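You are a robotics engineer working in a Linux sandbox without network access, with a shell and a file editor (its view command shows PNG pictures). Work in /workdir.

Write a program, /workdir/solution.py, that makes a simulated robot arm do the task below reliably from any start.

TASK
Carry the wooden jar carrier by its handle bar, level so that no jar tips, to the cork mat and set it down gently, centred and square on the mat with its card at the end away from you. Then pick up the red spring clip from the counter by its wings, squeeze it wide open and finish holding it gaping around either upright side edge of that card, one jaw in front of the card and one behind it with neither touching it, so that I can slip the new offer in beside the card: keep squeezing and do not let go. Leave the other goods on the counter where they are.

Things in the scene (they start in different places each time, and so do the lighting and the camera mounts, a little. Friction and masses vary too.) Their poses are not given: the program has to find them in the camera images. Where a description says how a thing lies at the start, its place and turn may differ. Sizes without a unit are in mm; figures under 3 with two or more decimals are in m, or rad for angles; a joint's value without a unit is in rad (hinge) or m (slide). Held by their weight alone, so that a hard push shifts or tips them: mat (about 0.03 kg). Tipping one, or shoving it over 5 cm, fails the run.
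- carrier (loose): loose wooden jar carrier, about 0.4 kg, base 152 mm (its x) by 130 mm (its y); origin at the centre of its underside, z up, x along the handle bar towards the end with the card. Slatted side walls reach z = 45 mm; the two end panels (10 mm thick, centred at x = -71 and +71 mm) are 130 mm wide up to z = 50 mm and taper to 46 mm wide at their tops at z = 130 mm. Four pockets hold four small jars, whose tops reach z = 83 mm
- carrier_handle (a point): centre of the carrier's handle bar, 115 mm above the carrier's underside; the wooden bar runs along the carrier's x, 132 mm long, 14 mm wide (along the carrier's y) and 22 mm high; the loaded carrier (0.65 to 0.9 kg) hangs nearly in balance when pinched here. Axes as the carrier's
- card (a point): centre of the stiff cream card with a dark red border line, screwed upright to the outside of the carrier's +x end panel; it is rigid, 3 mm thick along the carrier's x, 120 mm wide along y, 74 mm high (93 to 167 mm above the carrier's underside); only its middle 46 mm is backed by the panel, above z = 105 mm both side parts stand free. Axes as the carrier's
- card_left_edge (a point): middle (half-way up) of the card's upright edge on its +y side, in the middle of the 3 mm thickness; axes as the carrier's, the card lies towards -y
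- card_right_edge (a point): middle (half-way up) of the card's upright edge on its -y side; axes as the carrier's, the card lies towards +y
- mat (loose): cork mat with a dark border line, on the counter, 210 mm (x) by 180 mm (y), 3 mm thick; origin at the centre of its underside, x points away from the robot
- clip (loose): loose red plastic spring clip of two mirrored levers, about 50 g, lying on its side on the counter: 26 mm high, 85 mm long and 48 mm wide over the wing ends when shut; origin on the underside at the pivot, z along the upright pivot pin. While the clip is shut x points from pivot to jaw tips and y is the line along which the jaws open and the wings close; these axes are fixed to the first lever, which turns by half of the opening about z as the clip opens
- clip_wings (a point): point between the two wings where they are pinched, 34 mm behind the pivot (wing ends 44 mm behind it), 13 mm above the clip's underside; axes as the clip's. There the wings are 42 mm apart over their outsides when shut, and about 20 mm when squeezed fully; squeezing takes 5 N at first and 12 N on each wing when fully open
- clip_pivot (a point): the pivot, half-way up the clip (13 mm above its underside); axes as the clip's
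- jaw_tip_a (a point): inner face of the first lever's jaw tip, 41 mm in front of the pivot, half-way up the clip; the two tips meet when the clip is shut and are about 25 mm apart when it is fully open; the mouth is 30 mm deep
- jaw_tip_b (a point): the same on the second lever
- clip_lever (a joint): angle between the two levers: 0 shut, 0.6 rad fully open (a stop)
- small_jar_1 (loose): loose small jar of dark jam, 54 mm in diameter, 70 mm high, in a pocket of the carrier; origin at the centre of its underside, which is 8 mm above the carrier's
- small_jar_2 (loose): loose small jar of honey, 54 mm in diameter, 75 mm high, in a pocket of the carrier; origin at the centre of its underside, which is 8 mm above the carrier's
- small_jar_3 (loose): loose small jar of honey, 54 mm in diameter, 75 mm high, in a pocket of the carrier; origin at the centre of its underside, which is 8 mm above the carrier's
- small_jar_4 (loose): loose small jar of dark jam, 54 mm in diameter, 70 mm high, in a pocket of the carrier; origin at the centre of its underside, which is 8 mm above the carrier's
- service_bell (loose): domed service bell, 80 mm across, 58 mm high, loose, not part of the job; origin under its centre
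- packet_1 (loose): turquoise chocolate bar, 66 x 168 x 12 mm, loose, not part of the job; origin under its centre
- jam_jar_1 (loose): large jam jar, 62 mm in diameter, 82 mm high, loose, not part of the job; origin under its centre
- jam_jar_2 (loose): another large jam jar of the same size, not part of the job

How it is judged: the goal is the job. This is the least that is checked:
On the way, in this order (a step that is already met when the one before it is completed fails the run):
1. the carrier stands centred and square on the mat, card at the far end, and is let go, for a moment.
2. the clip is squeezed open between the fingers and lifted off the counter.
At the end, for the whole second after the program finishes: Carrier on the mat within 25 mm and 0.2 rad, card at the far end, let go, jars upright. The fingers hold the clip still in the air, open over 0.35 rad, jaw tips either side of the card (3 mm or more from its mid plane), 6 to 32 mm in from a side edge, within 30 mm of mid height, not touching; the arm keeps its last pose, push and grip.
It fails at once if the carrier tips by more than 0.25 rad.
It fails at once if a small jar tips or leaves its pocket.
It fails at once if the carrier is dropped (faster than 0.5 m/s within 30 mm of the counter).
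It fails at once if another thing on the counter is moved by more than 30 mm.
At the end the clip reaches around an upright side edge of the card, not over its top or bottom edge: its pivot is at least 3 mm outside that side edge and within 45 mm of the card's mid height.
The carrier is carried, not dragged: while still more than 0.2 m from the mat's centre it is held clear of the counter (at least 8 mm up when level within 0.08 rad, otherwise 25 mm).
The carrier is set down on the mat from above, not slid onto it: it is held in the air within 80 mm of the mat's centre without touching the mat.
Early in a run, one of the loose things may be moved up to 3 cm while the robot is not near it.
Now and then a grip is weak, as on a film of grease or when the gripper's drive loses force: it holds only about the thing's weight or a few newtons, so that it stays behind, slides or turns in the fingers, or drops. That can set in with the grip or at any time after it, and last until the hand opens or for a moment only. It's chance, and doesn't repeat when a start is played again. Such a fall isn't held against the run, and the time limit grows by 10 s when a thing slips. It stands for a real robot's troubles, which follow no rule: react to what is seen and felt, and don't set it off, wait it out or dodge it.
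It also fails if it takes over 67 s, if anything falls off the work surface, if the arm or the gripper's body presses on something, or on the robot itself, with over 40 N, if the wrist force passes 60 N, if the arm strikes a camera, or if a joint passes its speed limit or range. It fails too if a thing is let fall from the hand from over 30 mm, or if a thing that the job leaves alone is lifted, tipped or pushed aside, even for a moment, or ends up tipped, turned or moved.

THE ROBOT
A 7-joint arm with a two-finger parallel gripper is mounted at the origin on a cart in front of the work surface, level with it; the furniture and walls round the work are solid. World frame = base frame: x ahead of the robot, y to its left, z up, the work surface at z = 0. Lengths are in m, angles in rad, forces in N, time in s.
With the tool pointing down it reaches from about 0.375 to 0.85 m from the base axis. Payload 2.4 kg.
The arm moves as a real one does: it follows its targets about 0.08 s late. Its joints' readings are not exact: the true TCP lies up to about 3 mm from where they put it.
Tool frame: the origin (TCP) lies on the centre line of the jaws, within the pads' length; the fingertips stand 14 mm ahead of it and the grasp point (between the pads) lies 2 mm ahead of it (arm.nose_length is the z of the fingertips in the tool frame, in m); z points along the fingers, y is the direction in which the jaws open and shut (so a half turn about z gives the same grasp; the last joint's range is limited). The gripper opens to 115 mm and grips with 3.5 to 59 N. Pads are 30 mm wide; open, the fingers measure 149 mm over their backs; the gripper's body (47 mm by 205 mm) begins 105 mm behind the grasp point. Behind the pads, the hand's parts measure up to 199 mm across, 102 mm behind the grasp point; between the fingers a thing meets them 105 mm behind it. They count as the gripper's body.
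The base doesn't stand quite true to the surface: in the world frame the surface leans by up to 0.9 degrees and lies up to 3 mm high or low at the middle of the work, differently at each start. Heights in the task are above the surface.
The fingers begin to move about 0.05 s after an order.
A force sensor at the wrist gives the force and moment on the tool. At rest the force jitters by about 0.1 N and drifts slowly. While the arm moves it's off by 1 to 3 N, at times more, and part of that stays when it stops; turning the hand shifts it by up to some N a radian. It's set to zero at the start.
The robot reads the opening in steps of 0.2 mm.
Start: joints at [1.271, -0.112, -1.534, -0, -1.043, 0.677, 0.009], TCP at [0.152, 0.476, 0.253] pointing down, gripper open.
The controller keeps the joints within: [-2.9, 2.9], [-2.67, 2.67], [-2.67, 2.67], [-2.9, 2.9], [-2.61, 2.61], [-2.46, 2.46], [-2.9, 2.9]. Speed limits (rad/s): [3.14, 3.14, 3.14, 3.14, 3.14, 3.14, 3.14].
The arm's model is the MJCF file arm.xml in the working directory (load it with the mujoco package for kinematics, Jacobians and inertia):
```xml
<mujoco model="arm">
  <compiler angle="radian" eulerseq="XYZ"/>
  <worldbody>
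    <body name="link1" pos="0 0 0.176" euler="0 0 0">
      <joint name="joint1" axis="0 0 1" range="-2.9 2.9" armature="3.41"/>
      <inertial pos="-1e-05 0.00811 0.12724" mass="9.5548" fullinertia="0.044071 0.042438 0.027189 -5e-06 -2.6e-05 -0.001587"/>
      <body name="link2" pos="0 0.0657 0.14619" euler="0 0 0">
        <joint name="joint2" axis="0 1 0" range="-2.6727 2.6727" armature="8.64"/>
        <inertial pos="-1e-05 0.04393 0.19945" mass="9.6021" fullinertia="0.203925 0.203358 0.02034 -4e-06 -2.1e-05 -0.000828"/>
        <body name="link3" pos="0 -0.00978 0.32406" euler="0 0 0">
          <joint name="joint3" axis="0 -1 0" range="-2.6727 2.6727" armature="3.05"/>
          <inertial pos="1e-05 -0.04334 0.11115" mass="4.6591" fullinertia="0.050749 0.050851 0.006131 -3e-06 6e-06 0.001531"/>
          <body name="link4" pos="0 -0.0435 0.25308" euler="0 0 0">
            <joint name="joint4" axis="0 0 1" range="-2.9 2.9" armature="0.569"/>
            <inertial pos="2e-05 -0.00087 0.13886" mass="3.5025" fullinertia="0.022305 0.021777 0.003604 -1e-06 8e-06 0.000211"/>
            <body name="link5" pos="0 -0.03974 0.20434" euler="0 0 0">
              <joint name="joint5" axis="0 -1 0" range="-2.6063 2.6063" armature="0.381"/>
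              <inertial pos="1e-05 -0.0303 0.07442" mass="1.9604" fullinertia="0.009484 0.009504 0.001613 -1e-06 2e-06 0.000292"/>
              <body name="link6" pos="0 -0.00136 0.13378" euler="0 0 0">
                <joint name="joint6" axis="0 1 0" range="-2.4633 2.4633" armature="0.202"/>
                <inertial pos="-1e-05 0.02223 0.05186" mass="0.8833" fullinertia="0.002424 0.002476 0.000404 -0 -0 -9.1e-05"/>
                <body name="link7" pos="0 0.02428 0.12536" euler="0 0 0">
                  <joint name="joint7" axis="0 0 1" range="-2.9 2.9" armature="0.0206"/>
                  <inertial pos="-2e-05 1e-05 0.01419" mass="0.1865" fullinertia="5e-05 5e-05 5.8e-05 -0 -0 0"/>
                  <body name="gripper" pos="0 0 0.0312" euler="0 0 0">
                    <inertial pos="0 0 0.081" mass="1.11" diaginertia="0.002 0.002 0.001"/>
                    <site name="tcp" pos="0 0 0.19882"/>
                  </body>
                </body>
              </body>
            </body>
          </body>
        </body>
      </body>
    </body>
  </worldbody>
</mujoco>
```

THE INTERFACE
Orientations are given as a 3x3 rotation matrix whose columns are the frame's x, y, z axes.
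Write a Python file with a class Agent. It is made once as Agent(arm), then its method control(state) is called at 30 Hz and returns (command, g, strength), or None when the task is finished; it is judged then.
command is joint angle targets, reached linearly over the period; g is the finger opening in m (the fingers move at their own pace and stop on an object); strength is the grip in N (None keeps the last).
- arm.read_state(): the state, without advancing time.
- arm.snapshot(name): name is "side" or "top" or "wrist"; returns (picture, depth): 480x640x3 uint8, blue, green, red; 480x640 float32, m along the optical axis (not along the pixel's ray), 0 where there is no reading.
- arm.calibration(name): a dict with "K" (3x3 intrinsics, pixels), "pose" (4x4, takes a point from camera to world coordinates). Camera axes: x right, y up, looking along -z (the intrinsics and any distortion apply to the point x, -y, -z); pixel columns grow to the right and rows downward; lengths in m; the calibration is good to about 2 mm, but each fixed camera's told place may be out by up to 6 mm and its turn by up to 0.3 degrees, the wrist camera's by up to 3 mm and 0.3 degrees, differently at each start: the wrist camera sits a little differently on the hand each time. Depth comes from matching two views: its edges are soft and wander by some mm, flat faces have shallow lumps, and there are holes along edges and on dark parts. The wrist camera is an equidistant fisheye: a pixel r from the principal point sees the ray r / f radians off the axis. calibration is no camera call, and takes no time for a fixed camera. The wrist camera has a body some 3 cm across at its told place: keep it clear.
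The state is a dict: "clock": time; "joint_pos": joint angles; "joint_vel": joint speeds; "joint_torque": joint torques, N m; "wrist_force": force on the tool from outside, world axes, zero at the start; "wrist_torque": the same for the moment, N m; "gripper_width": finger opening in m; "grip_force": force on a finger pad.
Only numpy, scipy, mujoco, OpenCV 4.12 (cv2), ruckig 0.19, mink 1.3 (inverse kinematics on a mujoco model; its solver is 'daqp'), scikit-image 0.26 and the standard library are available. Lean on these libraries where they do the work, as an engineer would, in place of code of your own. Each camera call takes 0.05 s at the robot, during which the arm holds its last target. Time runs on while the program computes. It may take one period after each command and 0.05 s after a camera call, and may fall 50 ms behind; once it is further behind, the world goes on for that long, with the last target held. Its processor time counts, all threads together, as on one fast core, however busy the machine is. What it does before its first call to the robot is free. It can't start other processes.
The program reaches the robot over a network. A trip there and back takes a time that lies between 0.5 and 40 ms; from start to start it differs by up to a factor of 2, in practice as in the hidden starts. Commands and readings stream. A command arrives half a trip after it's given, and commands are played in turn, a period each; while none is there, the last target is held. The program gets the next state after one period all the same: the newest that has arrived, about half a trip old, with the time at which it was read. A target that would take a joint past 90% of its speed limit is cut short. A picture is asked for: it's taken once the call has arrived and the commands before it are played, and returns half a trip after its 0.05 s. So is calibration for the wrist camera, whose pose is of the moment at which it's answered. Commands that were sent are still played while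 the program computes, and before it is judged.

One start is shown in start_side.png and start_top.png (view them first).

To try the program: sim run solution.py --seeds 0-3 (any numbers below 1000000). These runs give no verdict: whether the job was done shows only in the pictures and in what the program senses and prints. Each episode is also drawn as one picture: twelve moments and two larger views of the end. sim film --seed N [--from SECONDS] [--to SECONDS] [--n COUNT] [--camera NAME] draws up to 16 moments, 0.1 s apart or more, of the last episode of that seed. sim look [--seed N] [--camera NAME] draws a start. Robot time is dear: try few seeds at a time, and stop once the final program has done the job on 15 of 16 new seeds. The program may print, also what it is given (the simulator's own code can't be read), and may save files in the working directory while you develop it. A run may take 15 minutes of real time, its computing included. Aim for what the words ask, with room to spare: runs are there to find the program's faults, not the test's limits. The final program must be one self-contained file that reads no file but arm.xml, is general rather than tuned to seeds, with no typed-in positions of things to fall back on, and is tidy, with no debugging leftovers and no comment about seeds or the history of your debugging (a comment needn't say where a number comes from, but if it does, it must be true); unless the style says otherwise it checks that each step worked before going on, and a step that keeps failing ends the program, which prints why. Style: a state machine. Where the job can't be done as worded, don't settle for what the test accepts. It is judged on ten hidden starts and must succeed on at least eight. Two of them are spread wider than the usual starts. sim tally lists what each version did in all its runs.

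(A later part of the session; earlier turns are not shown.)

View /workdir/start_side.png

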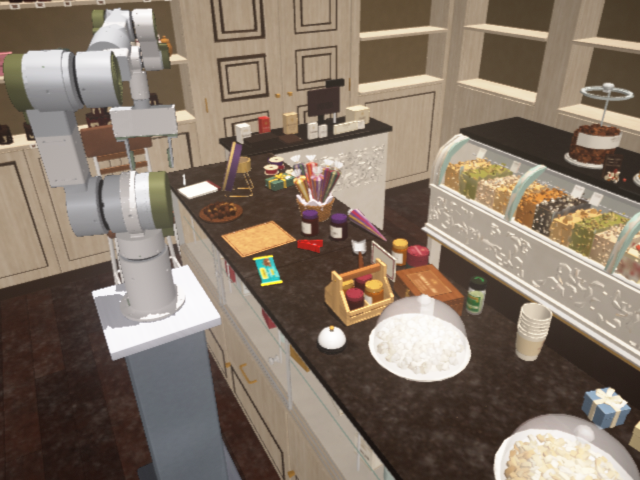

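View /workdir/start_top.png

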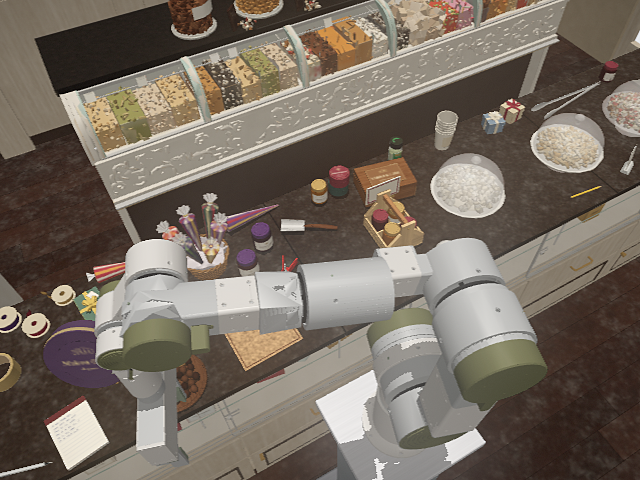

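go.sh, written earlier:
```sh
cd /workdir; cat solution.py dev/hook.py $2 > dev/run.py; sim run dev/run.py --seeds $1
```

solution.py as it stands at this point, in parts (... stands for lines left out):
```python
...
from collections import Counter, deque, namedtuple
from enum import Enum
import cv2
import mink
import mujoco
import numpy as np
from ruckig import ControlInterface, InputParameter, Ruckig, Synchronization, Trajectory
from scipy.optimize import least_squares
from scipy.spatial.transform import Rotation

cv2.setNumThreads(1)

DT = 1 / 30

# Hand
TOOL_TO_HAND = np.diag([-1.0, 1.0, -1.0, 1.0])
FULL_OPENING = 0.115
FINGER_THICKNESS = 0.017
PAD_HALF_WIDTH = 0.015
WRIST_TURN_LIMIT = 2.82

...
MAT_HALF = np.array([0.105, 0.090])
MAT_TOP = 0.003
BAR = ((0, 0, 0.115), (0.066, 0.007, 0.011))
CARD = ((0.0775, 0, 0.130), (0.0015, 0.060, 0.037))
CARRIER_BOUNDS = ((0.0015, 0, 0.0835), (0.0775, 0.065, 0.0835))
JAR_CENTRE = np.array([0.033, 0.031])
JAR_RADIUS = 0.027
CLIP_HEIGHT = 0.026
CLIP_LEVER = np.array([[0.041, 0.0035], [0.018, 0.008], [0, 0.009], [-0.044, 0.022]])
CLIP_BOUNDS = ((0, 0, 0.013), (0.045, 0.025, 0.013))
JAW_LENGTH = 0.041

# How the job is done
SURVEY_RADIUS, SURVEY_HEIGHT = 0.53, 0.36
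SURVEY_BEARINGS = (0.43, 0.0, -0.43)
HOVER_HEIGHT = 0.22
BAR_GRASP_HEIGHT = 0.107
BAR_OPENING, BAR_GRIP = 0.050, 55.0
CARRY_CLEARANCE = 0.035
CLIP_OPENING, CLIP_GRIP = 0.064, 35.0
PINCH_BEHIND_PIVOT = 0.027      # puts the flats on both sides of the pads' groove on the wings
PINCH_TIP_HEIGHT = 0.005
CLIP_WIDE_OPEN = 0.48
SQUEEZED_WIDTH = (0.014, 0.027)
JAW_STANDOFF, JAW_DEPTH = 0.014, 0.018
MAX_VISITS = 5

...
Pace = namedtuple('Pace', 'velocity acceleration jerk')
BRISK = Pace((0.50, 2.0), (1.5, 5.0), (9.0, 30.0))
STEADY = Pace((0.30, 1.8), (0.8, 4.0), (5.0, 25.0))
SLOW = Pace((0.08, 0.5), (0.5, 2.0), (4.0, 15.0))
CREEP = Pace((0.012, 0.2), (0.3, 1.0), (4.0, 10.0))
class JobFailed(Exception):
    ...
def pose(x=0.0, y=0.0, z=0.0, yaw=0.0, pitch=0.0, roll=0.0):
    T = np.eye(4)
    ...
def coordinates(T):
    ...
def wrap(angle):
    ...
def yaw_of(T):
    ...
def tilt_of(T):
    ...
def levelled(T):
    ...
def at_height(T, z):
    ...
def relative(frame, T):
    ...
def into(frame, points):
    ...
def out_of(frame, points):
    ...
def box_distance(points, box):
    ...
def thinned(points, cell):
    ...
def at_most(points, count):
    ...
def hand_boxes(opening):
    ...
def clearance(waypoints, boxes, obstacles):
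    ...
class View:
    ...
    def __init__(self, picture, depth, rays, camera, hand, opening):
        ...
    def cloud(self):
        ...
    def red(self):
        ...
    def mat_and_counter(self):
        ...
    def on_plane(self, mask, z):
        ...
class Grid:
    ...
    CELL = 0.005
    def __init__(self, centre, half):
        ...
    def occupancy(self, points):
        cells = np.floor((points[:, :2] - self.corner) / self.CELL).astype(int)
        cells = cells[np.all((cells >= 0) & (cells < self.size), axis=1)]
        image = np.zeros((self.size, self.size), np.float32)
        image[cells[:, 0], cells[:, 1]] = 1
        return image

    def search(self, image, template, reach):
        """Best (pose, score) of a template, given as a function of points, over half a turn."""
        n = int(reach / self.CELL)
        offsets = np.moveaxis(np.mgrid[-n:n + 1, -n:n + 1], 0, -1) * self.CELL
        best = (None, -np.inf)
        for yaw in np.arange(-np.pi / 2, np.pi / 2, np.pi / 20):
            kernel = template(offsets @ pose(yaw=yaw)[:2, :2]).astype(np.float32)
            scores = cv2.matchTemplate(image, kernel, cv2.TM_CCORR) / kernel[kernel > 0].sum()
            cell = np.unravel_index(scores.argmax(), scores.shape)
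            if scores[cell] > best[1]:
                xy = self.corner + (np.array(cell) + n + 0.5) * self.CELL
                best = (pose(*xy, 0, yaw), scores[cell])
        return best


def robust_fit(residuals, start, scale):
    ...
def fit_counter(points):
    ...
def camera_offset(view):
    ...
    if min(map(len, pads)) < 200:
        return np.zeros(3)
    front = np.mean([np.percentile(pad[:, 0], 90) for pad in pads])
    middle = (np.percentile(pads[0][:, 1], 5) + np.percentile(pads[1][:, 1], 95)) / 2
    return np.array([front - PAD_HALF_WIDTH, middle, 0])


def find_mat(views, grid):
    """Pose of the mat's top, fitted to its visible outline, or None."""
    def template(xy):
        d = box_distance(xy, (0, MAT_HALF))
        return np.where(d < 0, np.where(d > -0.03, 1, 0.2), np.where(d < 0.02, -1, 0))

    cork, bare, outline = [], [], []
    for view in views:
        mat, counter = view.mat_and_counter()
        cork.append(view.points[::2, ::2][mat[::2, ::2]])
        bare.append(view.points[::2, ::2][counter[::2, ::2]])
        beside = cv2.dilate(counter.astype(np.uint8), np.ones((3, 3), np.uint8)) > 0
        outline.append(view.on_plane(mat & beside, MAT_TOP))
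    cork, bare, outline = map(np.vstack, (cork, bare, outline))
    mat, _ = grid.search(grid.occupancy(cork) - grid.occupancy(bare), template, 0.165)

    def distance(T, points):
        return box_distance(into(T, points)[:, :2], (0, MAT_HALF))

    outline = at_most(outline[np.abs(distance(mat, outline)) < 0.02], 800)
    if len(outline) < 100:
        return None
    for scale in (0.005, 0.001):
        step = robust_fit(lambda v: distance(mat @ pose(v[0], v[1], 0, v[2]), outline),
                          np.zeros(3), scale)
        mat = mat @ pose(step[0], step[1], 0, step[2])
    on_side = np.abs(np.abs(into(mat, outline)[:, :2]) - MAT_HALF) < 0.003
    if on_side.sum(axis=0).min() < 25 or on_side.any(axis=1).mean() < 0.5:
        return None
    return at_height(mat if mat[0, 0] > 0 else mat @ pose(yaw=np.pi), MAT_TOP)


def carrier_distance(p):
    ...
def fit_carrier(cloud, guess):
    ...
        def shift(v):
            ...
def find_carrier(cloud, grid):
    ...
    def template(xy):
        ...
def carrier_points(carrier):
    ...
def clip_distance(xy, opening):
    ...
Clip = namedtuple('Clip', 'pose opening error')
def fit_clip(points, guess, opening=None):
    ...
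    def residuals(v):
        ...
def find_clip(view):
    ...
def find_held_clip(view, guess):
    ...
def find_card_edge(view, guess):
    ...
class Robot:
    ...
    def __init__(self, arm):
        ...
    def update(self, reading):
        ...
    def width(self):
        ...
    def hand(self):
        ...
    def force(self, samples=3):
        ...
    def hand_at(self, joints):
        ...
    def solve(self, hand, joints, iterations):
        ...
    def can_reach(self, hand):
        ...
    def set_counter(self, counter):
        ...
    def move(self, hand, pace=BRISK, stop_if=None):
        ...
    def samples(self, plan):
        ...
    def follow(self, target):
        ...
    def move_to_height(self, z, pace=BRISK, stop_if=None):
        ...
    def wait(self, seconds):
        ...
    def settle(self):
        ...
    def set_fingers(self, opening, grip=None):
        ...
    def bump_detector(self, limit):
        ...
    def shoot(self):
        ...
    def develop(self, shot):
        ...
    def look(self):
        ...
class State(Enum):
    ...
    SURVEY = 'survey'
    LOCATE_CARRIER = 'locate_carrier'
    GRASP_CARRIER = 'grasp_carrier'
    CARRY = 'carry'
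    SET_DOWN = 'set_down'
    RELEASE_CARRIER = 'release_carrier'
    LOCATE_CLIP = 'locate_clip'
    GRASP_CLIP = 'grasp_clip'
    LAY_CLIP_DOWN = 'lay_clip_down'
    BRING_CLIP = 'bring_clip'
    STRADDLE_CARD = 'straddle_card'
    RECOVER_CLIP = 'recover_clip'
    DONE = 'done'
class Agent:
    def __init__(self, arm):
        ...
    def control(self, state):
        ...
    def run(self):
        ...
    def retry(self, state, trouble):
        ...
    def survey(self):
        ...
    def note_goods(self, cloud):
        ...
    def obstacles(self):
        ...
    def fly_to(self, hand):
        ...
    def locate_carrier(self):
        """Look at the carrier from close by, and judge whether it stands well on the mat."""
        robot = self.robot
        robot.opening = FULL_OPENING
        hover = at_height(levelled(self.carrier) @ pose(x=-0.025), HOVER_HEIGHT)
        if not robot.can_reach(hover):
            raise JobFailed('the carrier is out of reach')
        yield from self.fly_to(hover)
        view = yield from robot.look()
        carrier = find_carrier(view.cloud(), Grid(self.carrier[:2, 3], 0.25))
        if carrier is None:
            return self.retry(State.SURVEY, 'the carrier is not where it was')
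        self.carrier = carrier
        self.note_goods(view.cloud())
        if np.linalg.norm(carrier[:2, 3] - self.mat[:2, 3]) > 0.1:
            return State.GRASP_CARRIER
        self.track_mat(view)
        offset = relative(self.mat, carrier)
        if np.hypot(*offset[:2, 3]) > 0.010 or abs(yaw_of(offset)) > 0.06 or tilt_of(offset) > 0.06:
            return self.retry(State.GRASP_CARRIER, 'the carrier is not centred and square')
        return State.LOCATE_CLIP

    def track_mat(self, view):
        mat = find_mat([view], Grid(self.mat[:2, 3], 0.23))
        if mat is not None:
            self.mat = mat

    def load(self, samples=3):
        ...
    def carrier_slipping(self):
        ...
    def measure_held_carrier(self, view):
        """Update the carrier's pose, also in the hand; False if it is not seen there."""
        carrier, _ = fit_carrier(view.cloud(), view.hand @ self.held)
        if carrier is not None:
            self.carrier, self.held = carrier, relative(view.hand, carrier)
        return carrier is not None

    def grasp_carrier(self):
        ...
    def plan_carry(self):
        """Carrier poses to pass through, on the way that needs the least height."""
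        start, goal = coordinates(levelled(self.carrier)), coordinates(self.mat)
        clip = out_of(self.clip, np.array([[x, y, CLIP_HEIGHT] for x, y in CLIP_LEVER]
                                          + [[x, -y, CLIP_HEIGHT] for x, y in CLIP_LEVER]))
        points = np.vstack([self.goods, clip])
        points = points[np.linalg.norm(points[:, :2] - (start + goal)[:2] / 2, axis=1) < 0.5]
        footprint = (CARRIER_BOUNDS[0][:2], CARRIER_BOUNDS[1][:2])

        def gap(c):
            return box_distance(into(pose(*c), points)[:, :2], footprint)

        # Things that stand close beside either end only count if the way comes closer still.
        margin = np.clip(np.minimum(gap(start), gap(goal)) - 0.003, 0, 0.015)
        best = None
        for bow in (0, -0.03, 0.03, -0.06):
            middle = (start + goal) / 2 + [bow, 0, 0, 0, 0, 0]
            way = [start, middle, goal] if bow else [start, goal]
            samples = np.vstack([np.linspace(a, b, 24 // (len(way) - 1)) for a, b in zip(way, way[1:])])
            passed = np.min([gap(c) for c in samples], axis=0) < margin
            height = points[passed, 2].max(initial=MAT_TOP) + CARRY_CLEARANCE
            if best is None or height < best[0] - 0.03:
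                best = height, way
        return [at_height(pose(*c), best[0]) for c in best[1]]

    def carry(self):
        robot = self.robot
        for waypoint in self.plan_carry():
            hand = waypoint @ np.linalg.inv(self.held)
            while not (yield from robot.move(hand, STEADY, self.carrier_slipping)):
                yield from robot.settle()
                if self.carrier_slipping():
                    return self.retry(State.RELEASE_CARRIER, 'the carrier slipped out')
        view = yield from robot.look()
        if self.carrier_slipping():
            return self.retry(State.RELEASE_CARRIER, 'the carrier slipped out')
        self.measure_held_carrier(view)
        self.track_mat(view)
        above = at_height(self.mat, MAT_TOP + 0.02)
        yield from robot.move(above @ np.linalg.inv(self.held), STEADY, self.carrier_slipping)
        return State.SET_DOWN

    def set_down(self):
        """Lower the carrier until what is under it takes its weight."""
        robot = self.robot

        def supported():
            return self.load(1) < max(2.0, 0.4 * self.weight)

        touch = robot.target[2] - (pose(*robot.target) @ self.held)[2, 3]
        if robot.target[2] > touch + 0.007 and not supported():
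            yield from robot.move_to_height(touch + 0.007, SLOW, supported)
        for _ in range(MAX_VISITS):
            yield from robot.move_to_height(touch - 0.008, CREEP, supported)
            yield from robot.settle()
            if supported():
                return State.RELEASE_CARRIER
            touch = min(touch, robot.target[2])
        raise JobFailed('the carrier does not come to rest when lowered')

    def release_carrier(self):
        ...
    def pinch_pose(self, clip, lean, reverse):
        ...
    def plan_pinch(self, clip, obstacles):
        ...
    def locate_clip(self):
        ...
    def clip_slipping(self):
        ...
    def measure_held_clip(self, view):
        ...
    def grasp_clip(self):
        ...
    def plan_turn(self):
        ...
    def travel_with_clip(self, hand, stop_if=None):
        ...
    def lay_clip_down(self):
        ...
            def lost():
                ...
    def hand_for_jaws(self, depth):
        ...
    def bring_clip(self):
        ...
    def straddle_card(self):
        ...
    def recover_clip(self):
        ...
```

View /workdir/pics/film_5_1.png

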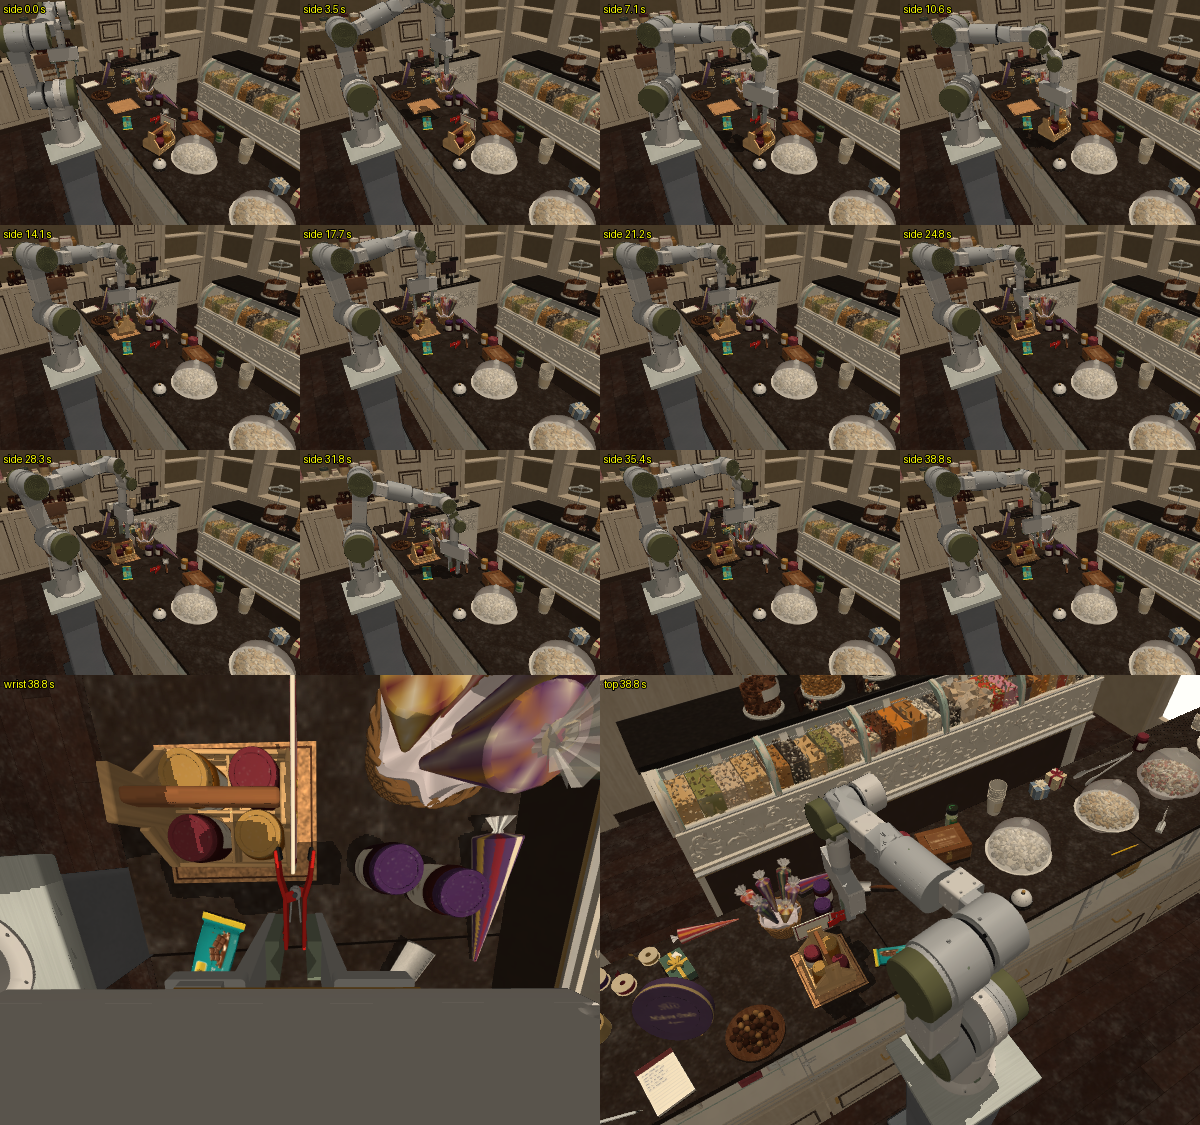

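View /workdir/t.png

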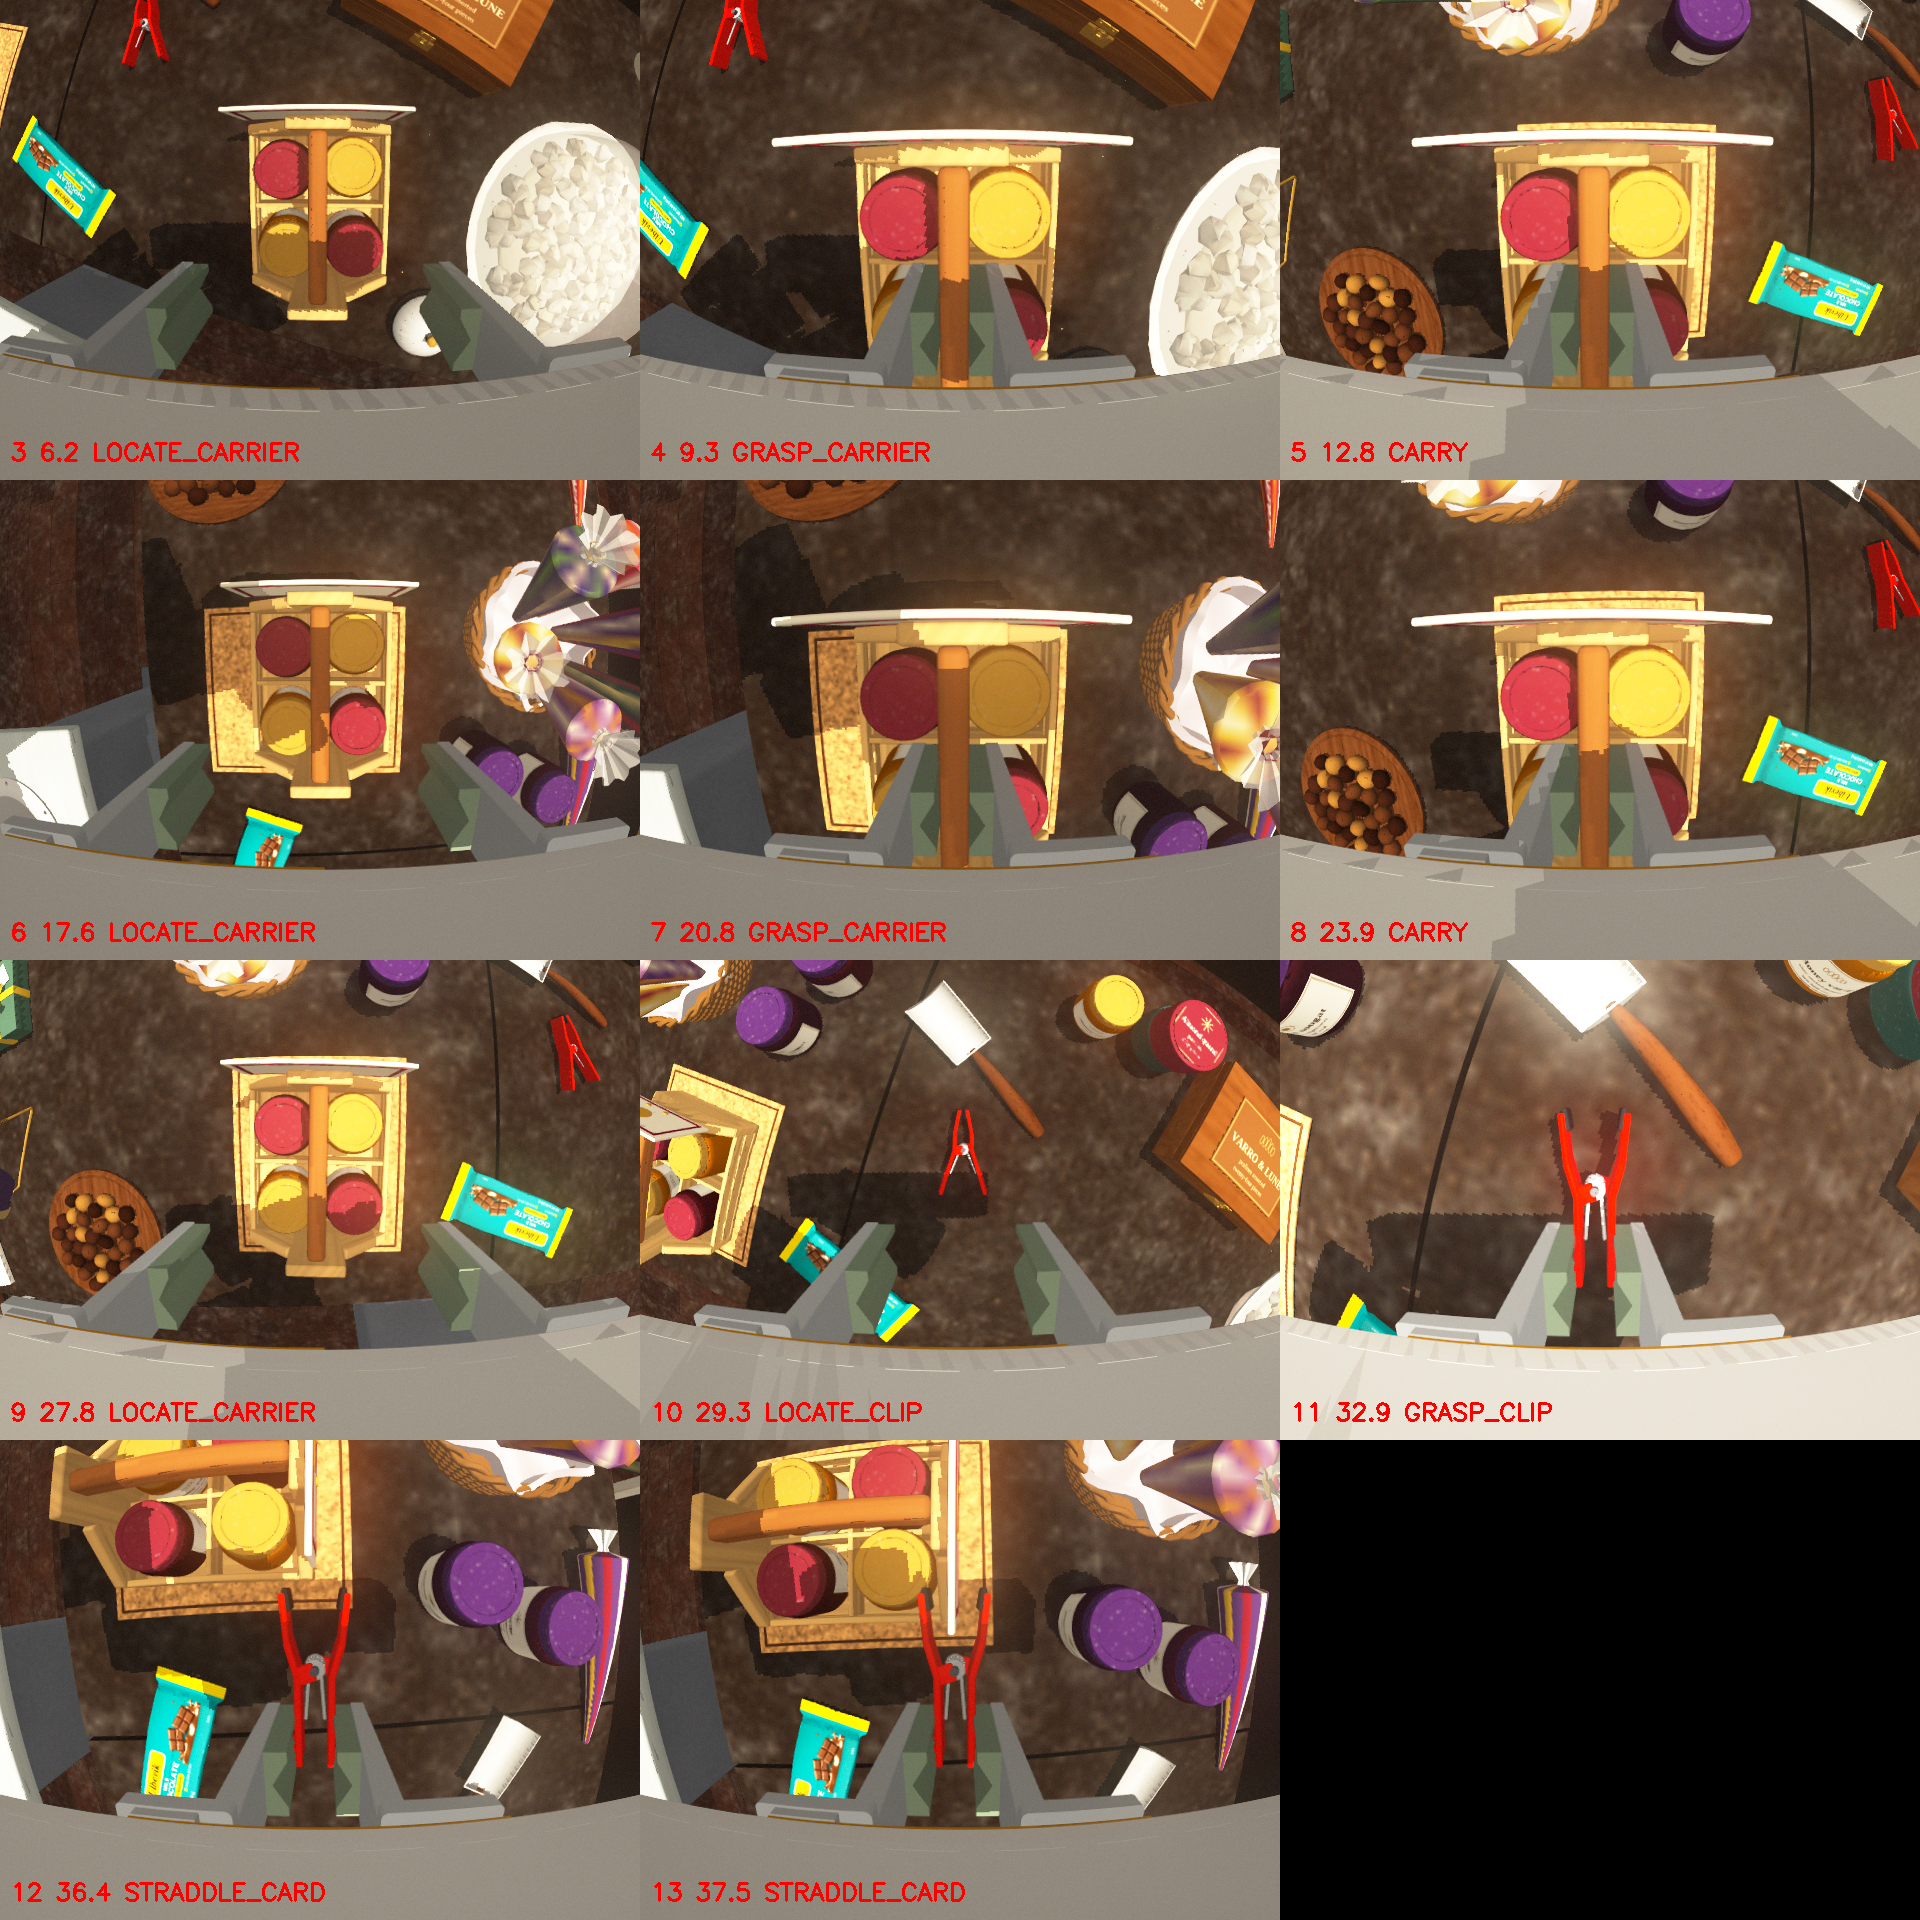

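```bash
cd /workdir; python - <<'E'
s=open('solution.py').read()
def R(a,b):
    global s
    assert s.count(a)==1,a
    s=s.replace(a,b)
R('''    def search(self, image, template, reach):
        """Best (pose, score) of a template, given as a function of points, over half a turn."""''','''    def search(self, image, template, reach, yaws=HALF_TURN):
        """Best (pose, score) of a template, given as a function of points within the reach."""''')
R("for yaw in np.arange(-np.pi / 2, np.pi / 2, np.pi / 20):","for yaw in yaws:")
R("DT = 1 / 30\n","DT = 1 / 30\nHALF_TURN = np.arange(-np.pi / 2, np.pi / 2, np.pi / 20)\n")
R("def find_mat(views, grid):","def find_mat(views, grid, yaws=HALF_TURN):")
R("template, 0.165)","template, 0.165, yaws)")
R("mat = find_mat([view], Grid(self.mat[:2, 3], 0.23))","yaws = yaw_of(self.mat) + np.linspace(-0.3, 0.3, 7)\n        mat = find_mat([view], Grid(self.mat[:2, 3], 0.23), yaws)")
R('''        if carrier is not None:
            self.carrier, self.held = carrier, relative(view.hand, carrier)
        return carrier is not None
''','''        if carrier is None:
            return False
        # The pads keep the bar centred and aligned; it can only slide and pitch between them.
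        x, _, z, _, pitch, _ = coordinates(relative(view.hand, carrier))
        self.held = pose(x, 0, z, pitch=pitch)
        self.carrier = view.hand @ self.held
        return True
''')
R('''        """Carrier poses to pass through, on the way that needs the least height."""
        start, goal = coordinates(levelled(self.carrier)), coordinates(self.mat)
''','''        """Carrier poses to pass through, on the way that needs the least height. The way
        ends a little short of the mat, where the camera sees past the load to its edges."""
        start, goal = coordinates(levelled(self.carrier)), coordinates(self.mat)
        aside = np.clip(relative(self.mat, self.carrier)[1, 3], -MAT_VIEW_OFFSET, MAT_VIEW_OFFSET)
        lookout = coordinates(self.mat @ pose(y=aside))
''')
R('''            middle = (start + goal) / 2 + [bow, 0, 0, 0, 0, 0]
            way = [start, middle, goal] if bow else [start, goal]
            samples = np.vstack([np.linspace(a, b, 24 // (len(way) - 1)) for a, b in zip(way, way[1:])])
''','''            middle = (start + lookout) / 2 + [bow, 0, 0, 0, 0, 0]
            way = [start, middle, lookout] if bow else [start, lookout]
            samples = np.vstack([np.linspace(a, b, 12) for a, b in zip(way, way[1:] + [goal])])
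''')
a=s.index("    def carry(self):");b=s.index("    def set_down(self):")
s=s[:a]+'''    def move_carrier(self, carrier):
        """Move the held carrier to a pose; False if the hand no longer bears it."""
        robot = self.robot
        hand = carrier @ np.linalg.inv(self.held)
        while not (yield from robot.move(hand, STEADY, self.carrier_slipping)):
            yield from robot.settle()
            if self.carrier_slipping():
                return False
        return True

    def carry(self):
        """Carry the load level to just above the mat, taking a fresh look on the way."""
        way = self.plan_carry()
        for waypoint in way:
            if not (yield from self.move_carrier(waypoint)):
                return self.retry(State.RELEASE_CARRIER, 'the carrier slipped out')
        view = yield from self.robot.look()
        self.measure_held_carrier(view)
        self.track_mat(view)
        for height in (way[-1][2, 3], MAT_TOP + 0.015):
            if not (yield from self.move_carrier(at_height(self.mat, height))):
                return self.retry(State.RELEASE_CARRIER, 'the carrier slipped out')
        return State.SET_DOWN

'''+s[b:]
R("CARRY_CLEARANCE = 0.035\n","CARRY_CLEARANCE = 0.035\nMAT_VIEW_OFFSET = 0.06\n")
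open('solution.py','w').write(s)
E
bash dev/go.sh 8; bash dev/go.sh 10-11
```

```text
seed 8: ran (30.0 s, 0.74 s of it while the program computed)
  peaks (forces smoothed over 0.04 s; joint_speed as a share of its limit): {'wrist_N': 9.44, 'joint_speed': 0.55}
  printed:
    0.0 SURVEY [ 0.1502  0.4709  0.244   1.2621  0.0182 -0.0002] w 0.1153 F [0. 0. 0.] wt 0.0
          camera_offset [-0.0011  0.0005  0.    ] 2ms
          fit_counter [ 0.      0.      0.0024  0.      0.0032 -0.0048] 11ms
          find_mat [ 0.5167 -0.2417  0.003  -0.0586  0.      0.    ] 88ms
          fit_carrier (array([0.4459, 0.2101, 0.0013, 0.2021, 0.0033, 0.0172]), np.float64(0.95)) 36ms
          find_clip (array([0.4841, 0.003 , 0.0009, 1.4932, 0.0541, 0.    ]), 0.0, np.float64(0.0019)) 45ms
          find_clip (array([ 0.4851,  0.0025, -0.0002,  1.505 , -0.0048,  0.    ]), 0.0, np.float64(0.0022)) 39ms
          find_clip (array([ 0.4844,  0.0029, -0.0009,  1.4952,  0.0375,  0.    ]), 0.0, np.float64(0.0022)) 62ms
    4.6 LOCATE_CARRIER [ 0.4805 -0.2226  0.358  -0.     -0.0034  0.0047] w 0.1150 F [-0.3147  0.8087 -0.2579] wt 0.0
          fit_carrier (array([ 0.448 ,  0.207 ,  0.0017,  0.1965, -0.0035,  0.001 ]), np.float64(0.98)) 36ms
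    6.5 GRASP_CARRIER [ 0.4214  0.2051  0.22    0.2021 -0.      0.    ] w 0.1150 F [-0.3134  0.6818 -0.152 ] wt 0.0
          fit_carrier (array([ 0.4457,  0.208 ,  0.0163,  0.1857, -0.0017, -0.0033]), np.float64(0.99)) 75ms
    9.7 CARRY [ 0.4476  0.2069  0.1237  0.1965 -0.     -0.    ] w 0.0137 F [-1.1647  0.5379 -7.9646] wt 7.4
          fit_carrier (array([ 0.5186, -0.1831,  0.1159, -0.0441,  0.006 ,  0.0018]), np.float64(0.99)) 63ms
          find_mat [ 0.5175 -0.2425  0.003  -0.0556  0.      0.    ] 27ms
    14.5 SET_DOWN [ 0.5191 -0.2426  0.1294 -0.0556 -0.003   0.    ] w 0.0138 F [-0.6432  1.2705 -8.8795] wt 7.4
    15.6 RELEASE_CARRIER [ 0.5191 -0.2426  0.1148 -0.0556 -0.003   0.    ] w 0.0138 F [-0.8645  1.7874 -0.6123] wt 7.4
    16.9 LOCATE_CARRIER [ 0.5191 -0.2426  0.22   -0.0556 -0.003   0.    ] w 0.0499 F [-0.1349  0.9377  1.2276] wt 7.4
          fit_carrier (array([ 0.5177, -0.2454,  0.0052, -0.0584,  0.0106, -0.0124]), np.float64(0.99)) 38ms
          find_mat [ 0.5175 -0.2409  0.003  -0.0683  0.      0.    ] 23ms
    17.6 LOCATE_CLIP [ 0.4926 -0.241   0.22   -0.0557 -0.      0.    ] w 0.1145 F [-0.4222  0.8536 -0.7707] wt 7.4
          find_clip (array([0.4847, 0.0028, 0.001 , 1.4978, 0.0185, 0.    ]), 0.0, np.float64(0.0016)) 35ms
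          pinch [ 0.4828 -0.0241  0.02    1.4978  0.      0.    ] 0.022304110119884906
    19.2 GRASP_CLIP [ 0.4821 -0.0229  0.22    1.4932  0.0541  0.    ] w 0.0641 F [ 0.0415 -0.2326 -0.2587] wt 7.4
          find_held_clip (array([ 0.486 ,  0.0095,  0.0168,  1.5088, -0.0043,  0.    ]), np.float64(0.635), np.float64(0.0017)) 23ms
    22.9 BRING_CLIP [ 0.4828 -0.0241  0.035   1.4978  0.      0.    ] w 0.0191 F [-0.1376 -0.3189 -1.1676] wt 7.4
    27.3 STRADDLE_CARD [ 0.6063 -0.0999  0.1393 -1.6405  0.0001 -0.0004] w 0.0191 F [ 0.683   1.5363 -1.7021] wt 7.4
          find_held_clip (array([ 0.6033, -0.1333,  0.1206, -1.6331, -0.0063, -0.    ]), np.float64(0.616), np.float64(0.0017)) 27ms
          find_card_edge [ 0.5994 -0.1865  0.1343 -1.6292  0.      0.    ] 47ms
          find_held_clip (array([ 0.5998, -0.1643,  0.1212, -1.6107, -0.0074,  0.    ]), np.float64(0.595), np.float64(0.0016)) 23ms
          find_card_edge [ 0.5993 -0.188   0.1343 -1.6292  0.      0.    ] 39ms
    Job done: the carrier is on the mat and the clip gapes around the card.
    saved dev/rec/1_384.pkl t 28.7 w 0.01908
seed 8 drawn, picture: /workdir/pics/film_6_8.png
1 run
seed 10: ran (28.59 s, 0.65 s of it while the program computed)
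  peaks (forces smoothed over 0.04 s; joint_speed as a share of its limit): {'wrist_N': 10.33, 'joint_speed': 0.75}
  printed:
    0.0 SURVEY [0.1496 0.4712 0.244  1.2623 0.0181 0.0013] w 0.1153 F [-0.0345  0.1806 -0.5673] wt 0.0
          camera_offset [-0.0021  0.0014  0.    ] 7ms
          fit_counter [0.     0.     0.0049 0.     0.0077 0.0069] 7ms
          find_mat [ 0.4491 -0.2883  0.003   0.1723  0.      0.    ] 85ms
          fit_carrier (array([ 0.4697,  0.1324,  0.0006, -0.2487,  0.0022, -0.0009]), np.float64(0.98)) 43ms
          find_clip None 71ms
          find_clip (array([ 0.5266, -0.0951,  0.0002, -2.1184,  0.0741,  0.    ]), 0.0, np.float64(0.0017)) 36ms
          find_clip (array([ 0.527 , -0.0945,  0.0007, -2.1045,  0.0283,  0.    ]), 0.0, np.float64(0.0021)) 65ms
    4.6 LOCATE_CARRIER [ 0.4789 -0.2184  0.3602  0.0001 -0.008  -0.007 ] w 0.1150 F [-0.0041  0.009  -0.3258] wt 0.0
          fit_carrier (array([ 0.4704,  0.1301,  0.0006, -0.2438, -0.0018, -0.0031]), np.float64(0.99)) 35ms
    6.5 GRASP_CARRIER [ 0.4455  0.1386  0.22   -0.2487 -0.     -0.    ] w 0.1150 F [ 0.1735  0.0911 -0.4441] wt 0.0
          fit_carrier (array([ 0.4706,  0.1298,  0.0136, -0.2205, -0.0037, -0.003 ]), np.float64(0.99)) 45ms
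    9.7 CARRY [ 0.4703  0.1305  0.1226 -0.2438  0.      0.    ] w 0.0137 F [-0.4487  0.2632 -8.5431] wt 8.2
          fit_carrier (array([ 0.4385, -0.2285,  0.0646,  0.1911, -0.0012,  0.0011]), np.float64(0.99)) 44ms
          find_mat [ 0.4482 -0.2896  0.003   0.1703  0.      0.    ] 27ms
    14.0 SET_DOWN [ 0.4477 -0.2897  0.1263  0.1703  0.006  -0.    ] w 0.0137 F [ 0.0468  0.3605 -9.5234] wt 8.2
    15.1 RELEASE_CARRIER [ 0.4477 -0.2897  0.1105  0.1703  0.006  -0.    ] w 0.0137 F [-2.7934  2.4627  7.0709] wt 8.2
    16.4 LOCATE_CARRIER [ 0.4477 -0.2897  0.22    0.1703  0.006  -0.    ] w 0.0499 F [ 0.23   -0.0257  1.4403] wt 8.2
          fit_carrier (array([ 0.4484, -0.29  ,  0.0049,  0.1743,  0.0013, -0.0053]), np.float64(0.99)) 48ms
          find_mat [ 0.448  -0.29    0.003   0.1702  0.      0.    ] 25ms
    17.1 LOCATE_CLIP [ 0.4236 -0.2942  0.22    0.1703 -0.      0.    ] w 0.1145 F [ 0.0337  0.1299 -0.7024] wt 8.2
          find_clip (array([ 0.5137, -0.0849,  0.0011, -2.1133,  0.0181,  0.    ]), 0.0, np.float64(0.0016)) 39ms
          pinch [ 0.5276 -0.0618  0.0201 -2.1133  0.      0.    ] 0.008494560273730512
    19.2 GRASP_CLIP [ 0.5399 -0.0733  0.22   -2.1184  0.0741  0.    ] w 0.0641 F [ 0.3747 -0.3462 -0.4336] wt 8.2
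          find_held_clip (array([ 0.5099, -0.0901,  0.0171, -2.1029, -0.0021,  0.    ]), np.float64(0.634), np.float64(0.0017)) 31ms
    22.9 BRING_CLIP [ 0.5276 -0.0618  0.0351 -2.1133  0.      0.    ] w 0.0191 F [ 0.3069 -0.345  -1.1375] wt 8.2
    25.9 STRADDLE_CARD [ 0.4999 -0.1296  0.1396 -1.4067 -0.0001  0.0005] w 0.0191 F [ 0.5153 -0.185  -1.6469] wt 8.2
          find_held_clip (array([ 0.5047, -0.1626,  0.1215, -1.3967, -0.008 ,  0.    ]), np.float64(0.608), np.float64(0.0017)) 12ms
          find_card_edge [ 0.5149 -0.2182  0.1348 -1.3965  0.      0.    ] 43ms
          find_held_clip (array([ 0.5104, -0.1962,  0.121 , -1.3873, -0.0067, -0.    ]), np.float64(0.607), np.float64(0.0017)) 16ms
          find_card_edge [ 0.5146 -0.219   0.1348 -1.3965  0.      0.    ] 27ms
    Job done: the carrier is on the mat and the clip gapes around the card.
    saved dev/rec/2_408.pkl t 27.2833 w 0.01908
seed 11: ran (30.0 s, 0.78 s of it while the program computed)
  peaks (forces smoothed over 0.04 s; joint_speed as a share of its limit): {'wrist_N': 10.81, 'joint_speed': 0.86}
  printed:
    0.0 SURVEY [ 0.1515  0.4748  0.2494  1.2619  0.0082 -0.0001] w 0.1153 F [ 0.0454  0.0068 -0.086 ] wt 0.0
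          camera_offset [-0.0031 -0.0014  0.    ] 5ms
          fit_counter [ 0.      0.     -0.0098  0.     -0.0077 -0.0104] 6ms
          find_mat [ 0.5064 -0.3074  0.003  -0.1856  0.      0.    ] 84ms
          fit_carrier (array([ 0.464 ,  0.1868,  0.0017, -0.3316, -0.0001,  0.0071]), np.float64(0.96)) 62ms
          find_clip (array([ 0.5527,  0.0623,  0.0011, -2.2085,  0.0454,  0.    ]), 0.0, np.float64(0.0021)) 39ms
          find_clip (array([ 0.5529,  0.0607,  0.0003, -2.2152,  0.0257,  0.    ]), 0.0, np.float64(0.0019)) 43ms
          find_clip (array([ 0.5536,  0.0614, -0.0016, -2.2242,  0.0311,  0.    ]), 0.0, np.float64(0.0029)) 39ms
    4.6 LOCATE_CARRIER [ 0.4845 -0.2247  0.3636  0.0001  0.0075  0.0103] w 0.1150 F [-0.2915  0.2632  0.1383] wt 0.0
          fit_carrier (array([ 0.4648,  0.1887,  0.0029, -0.3301,  0.0012, -0.0008]), np.float64(0.99)) 47ms
    6.6 GRASP_CARRIER [ 0.4403  0.195   0.22   -0.3316  0.      0.    ] w 0.1150 F [-0.3639  0.3264 -0.0243] wt 0.0
          fit_carrier (array([ 0.4638,  0.1873,  0.0178, -0.3331, -0.0021,  0.0016]), np.float64(0.98)) 54ms
    9.8 CARRY [ 0.4649  0.1887  0.1249 -0.3301 -0.      0.    ] w 0.0137 F [-1.16    0.2664 -8.9162] wt 9.0
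          fit_carrier (array([ 0.5157, -0.2486,  0.0598, -0.1879,  0.0012,  0.0069]), np.float64(0.98)) 50ms
          find_mat [ 0.5058 -0.3063  0.003  -0.1888  0.      0.    ] 32ms
    14.8 SET_DOWN [ 0.5071 -0.3065  0.1249 -0.1888  0.004  -0.    ] w 0.0137 F [ -0.5462   0.8068 -10.2879] wt 9.0
    16.0 RELEASE_CARRIER [ 0.5071 -0.3065  0.1079 -0.1888  0.004  -0.    ] w 0.0137 F [-3.6587  2.0976  7.3345] wt 9.0
    17.4 LOCATE_CARRIER [ 0.5071 -0.3065  0.22   -0.1888  0.004  -0.    ] w 0.0499 F [-0.2589  0.2188  1.5007] wt 9.0
          fit_carrier (array([ 0.5068, -0.309 ,  0.0039, -0.2048,  0.0006, -0.0044]), np.float64(0.98)) 39ms
          find_mat [ 0.5065 -0.3077  0.003  -0.1868  0.      0.    ] 27ms
    18.1 LOCATE_CLIP [ 0.4815 -0.3019  0.22   -0.1889  0.      0.    ] w 0.1145 F [-0.4188  0.2135 -0.3809] wt 9.0
          find_clip (array([ 0.5523,  0.0634,  0.0021, -2.2097,  0.0296,  0.    ]), 0.0, np.float64(0.0014)) 35ms
          pinch [ 0.5684  0.0851  0.0211 -2.2097  0.      0.    ] 0.005594908057012459
    20.1 GRASP_CLIP [ 0.5689  0.0819  0.22   -2.2152  0.0257  0.    ] w 0.0641 F [0.2477 0.389  0.0897] wt 9.0
          find_held_clip (array([ 0.5479,  0.0579,  0.0185, -2.2052,  0.0015,  0.    ]), np.float64(0.648), np.float64(0.0017)) 19ms
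    23.8 BRING_CLIP [ 0.5684  0.0851  0.0361 -2.2097  0.     -0.    ] w 0.0191 F [-0.2311  0.689  -0.8376] wt 9.0
    27.2 STRADDLE_CARD [ 0.6137 -0.1786  0.1386 -1.7804  0.0004  0.0005] w 0.0191 F [ 0.0536  0.5043 -1.3211] wt 9.0
          find_held_clip (array([ 0.6062, -0.2109,  0.1204, -1.7683,  0.0077,  0.    ]), np.float64(0.615), np.float64(0.0017)) 19ms
          find_card_edge [ 0.5939 -0.2638  0.1338 -1.7755  0.      0.    ] 40ms
          find_held_clip (array([ 0.5982, -0.2416,  0.1212, -1.7935,  0.0071,  0.    ]), np.float64(0.615), np.float64(0.0019)) 23ms
          find_card_edge [ 0.5935 -0.2643  0.1338 -1.7755  0.      0.    ] 43ms
    Job done: the carrier is on the mat and the clip gapes around the card.
    saved dev/rec/3_410.pkl t 28.6917 w 0.01908
seed 10 drawn, picture: /workdir/pics/film_8_10.png
seed 11 drawn, picture: /workdir/pics/film_8_11.png
2 run
```

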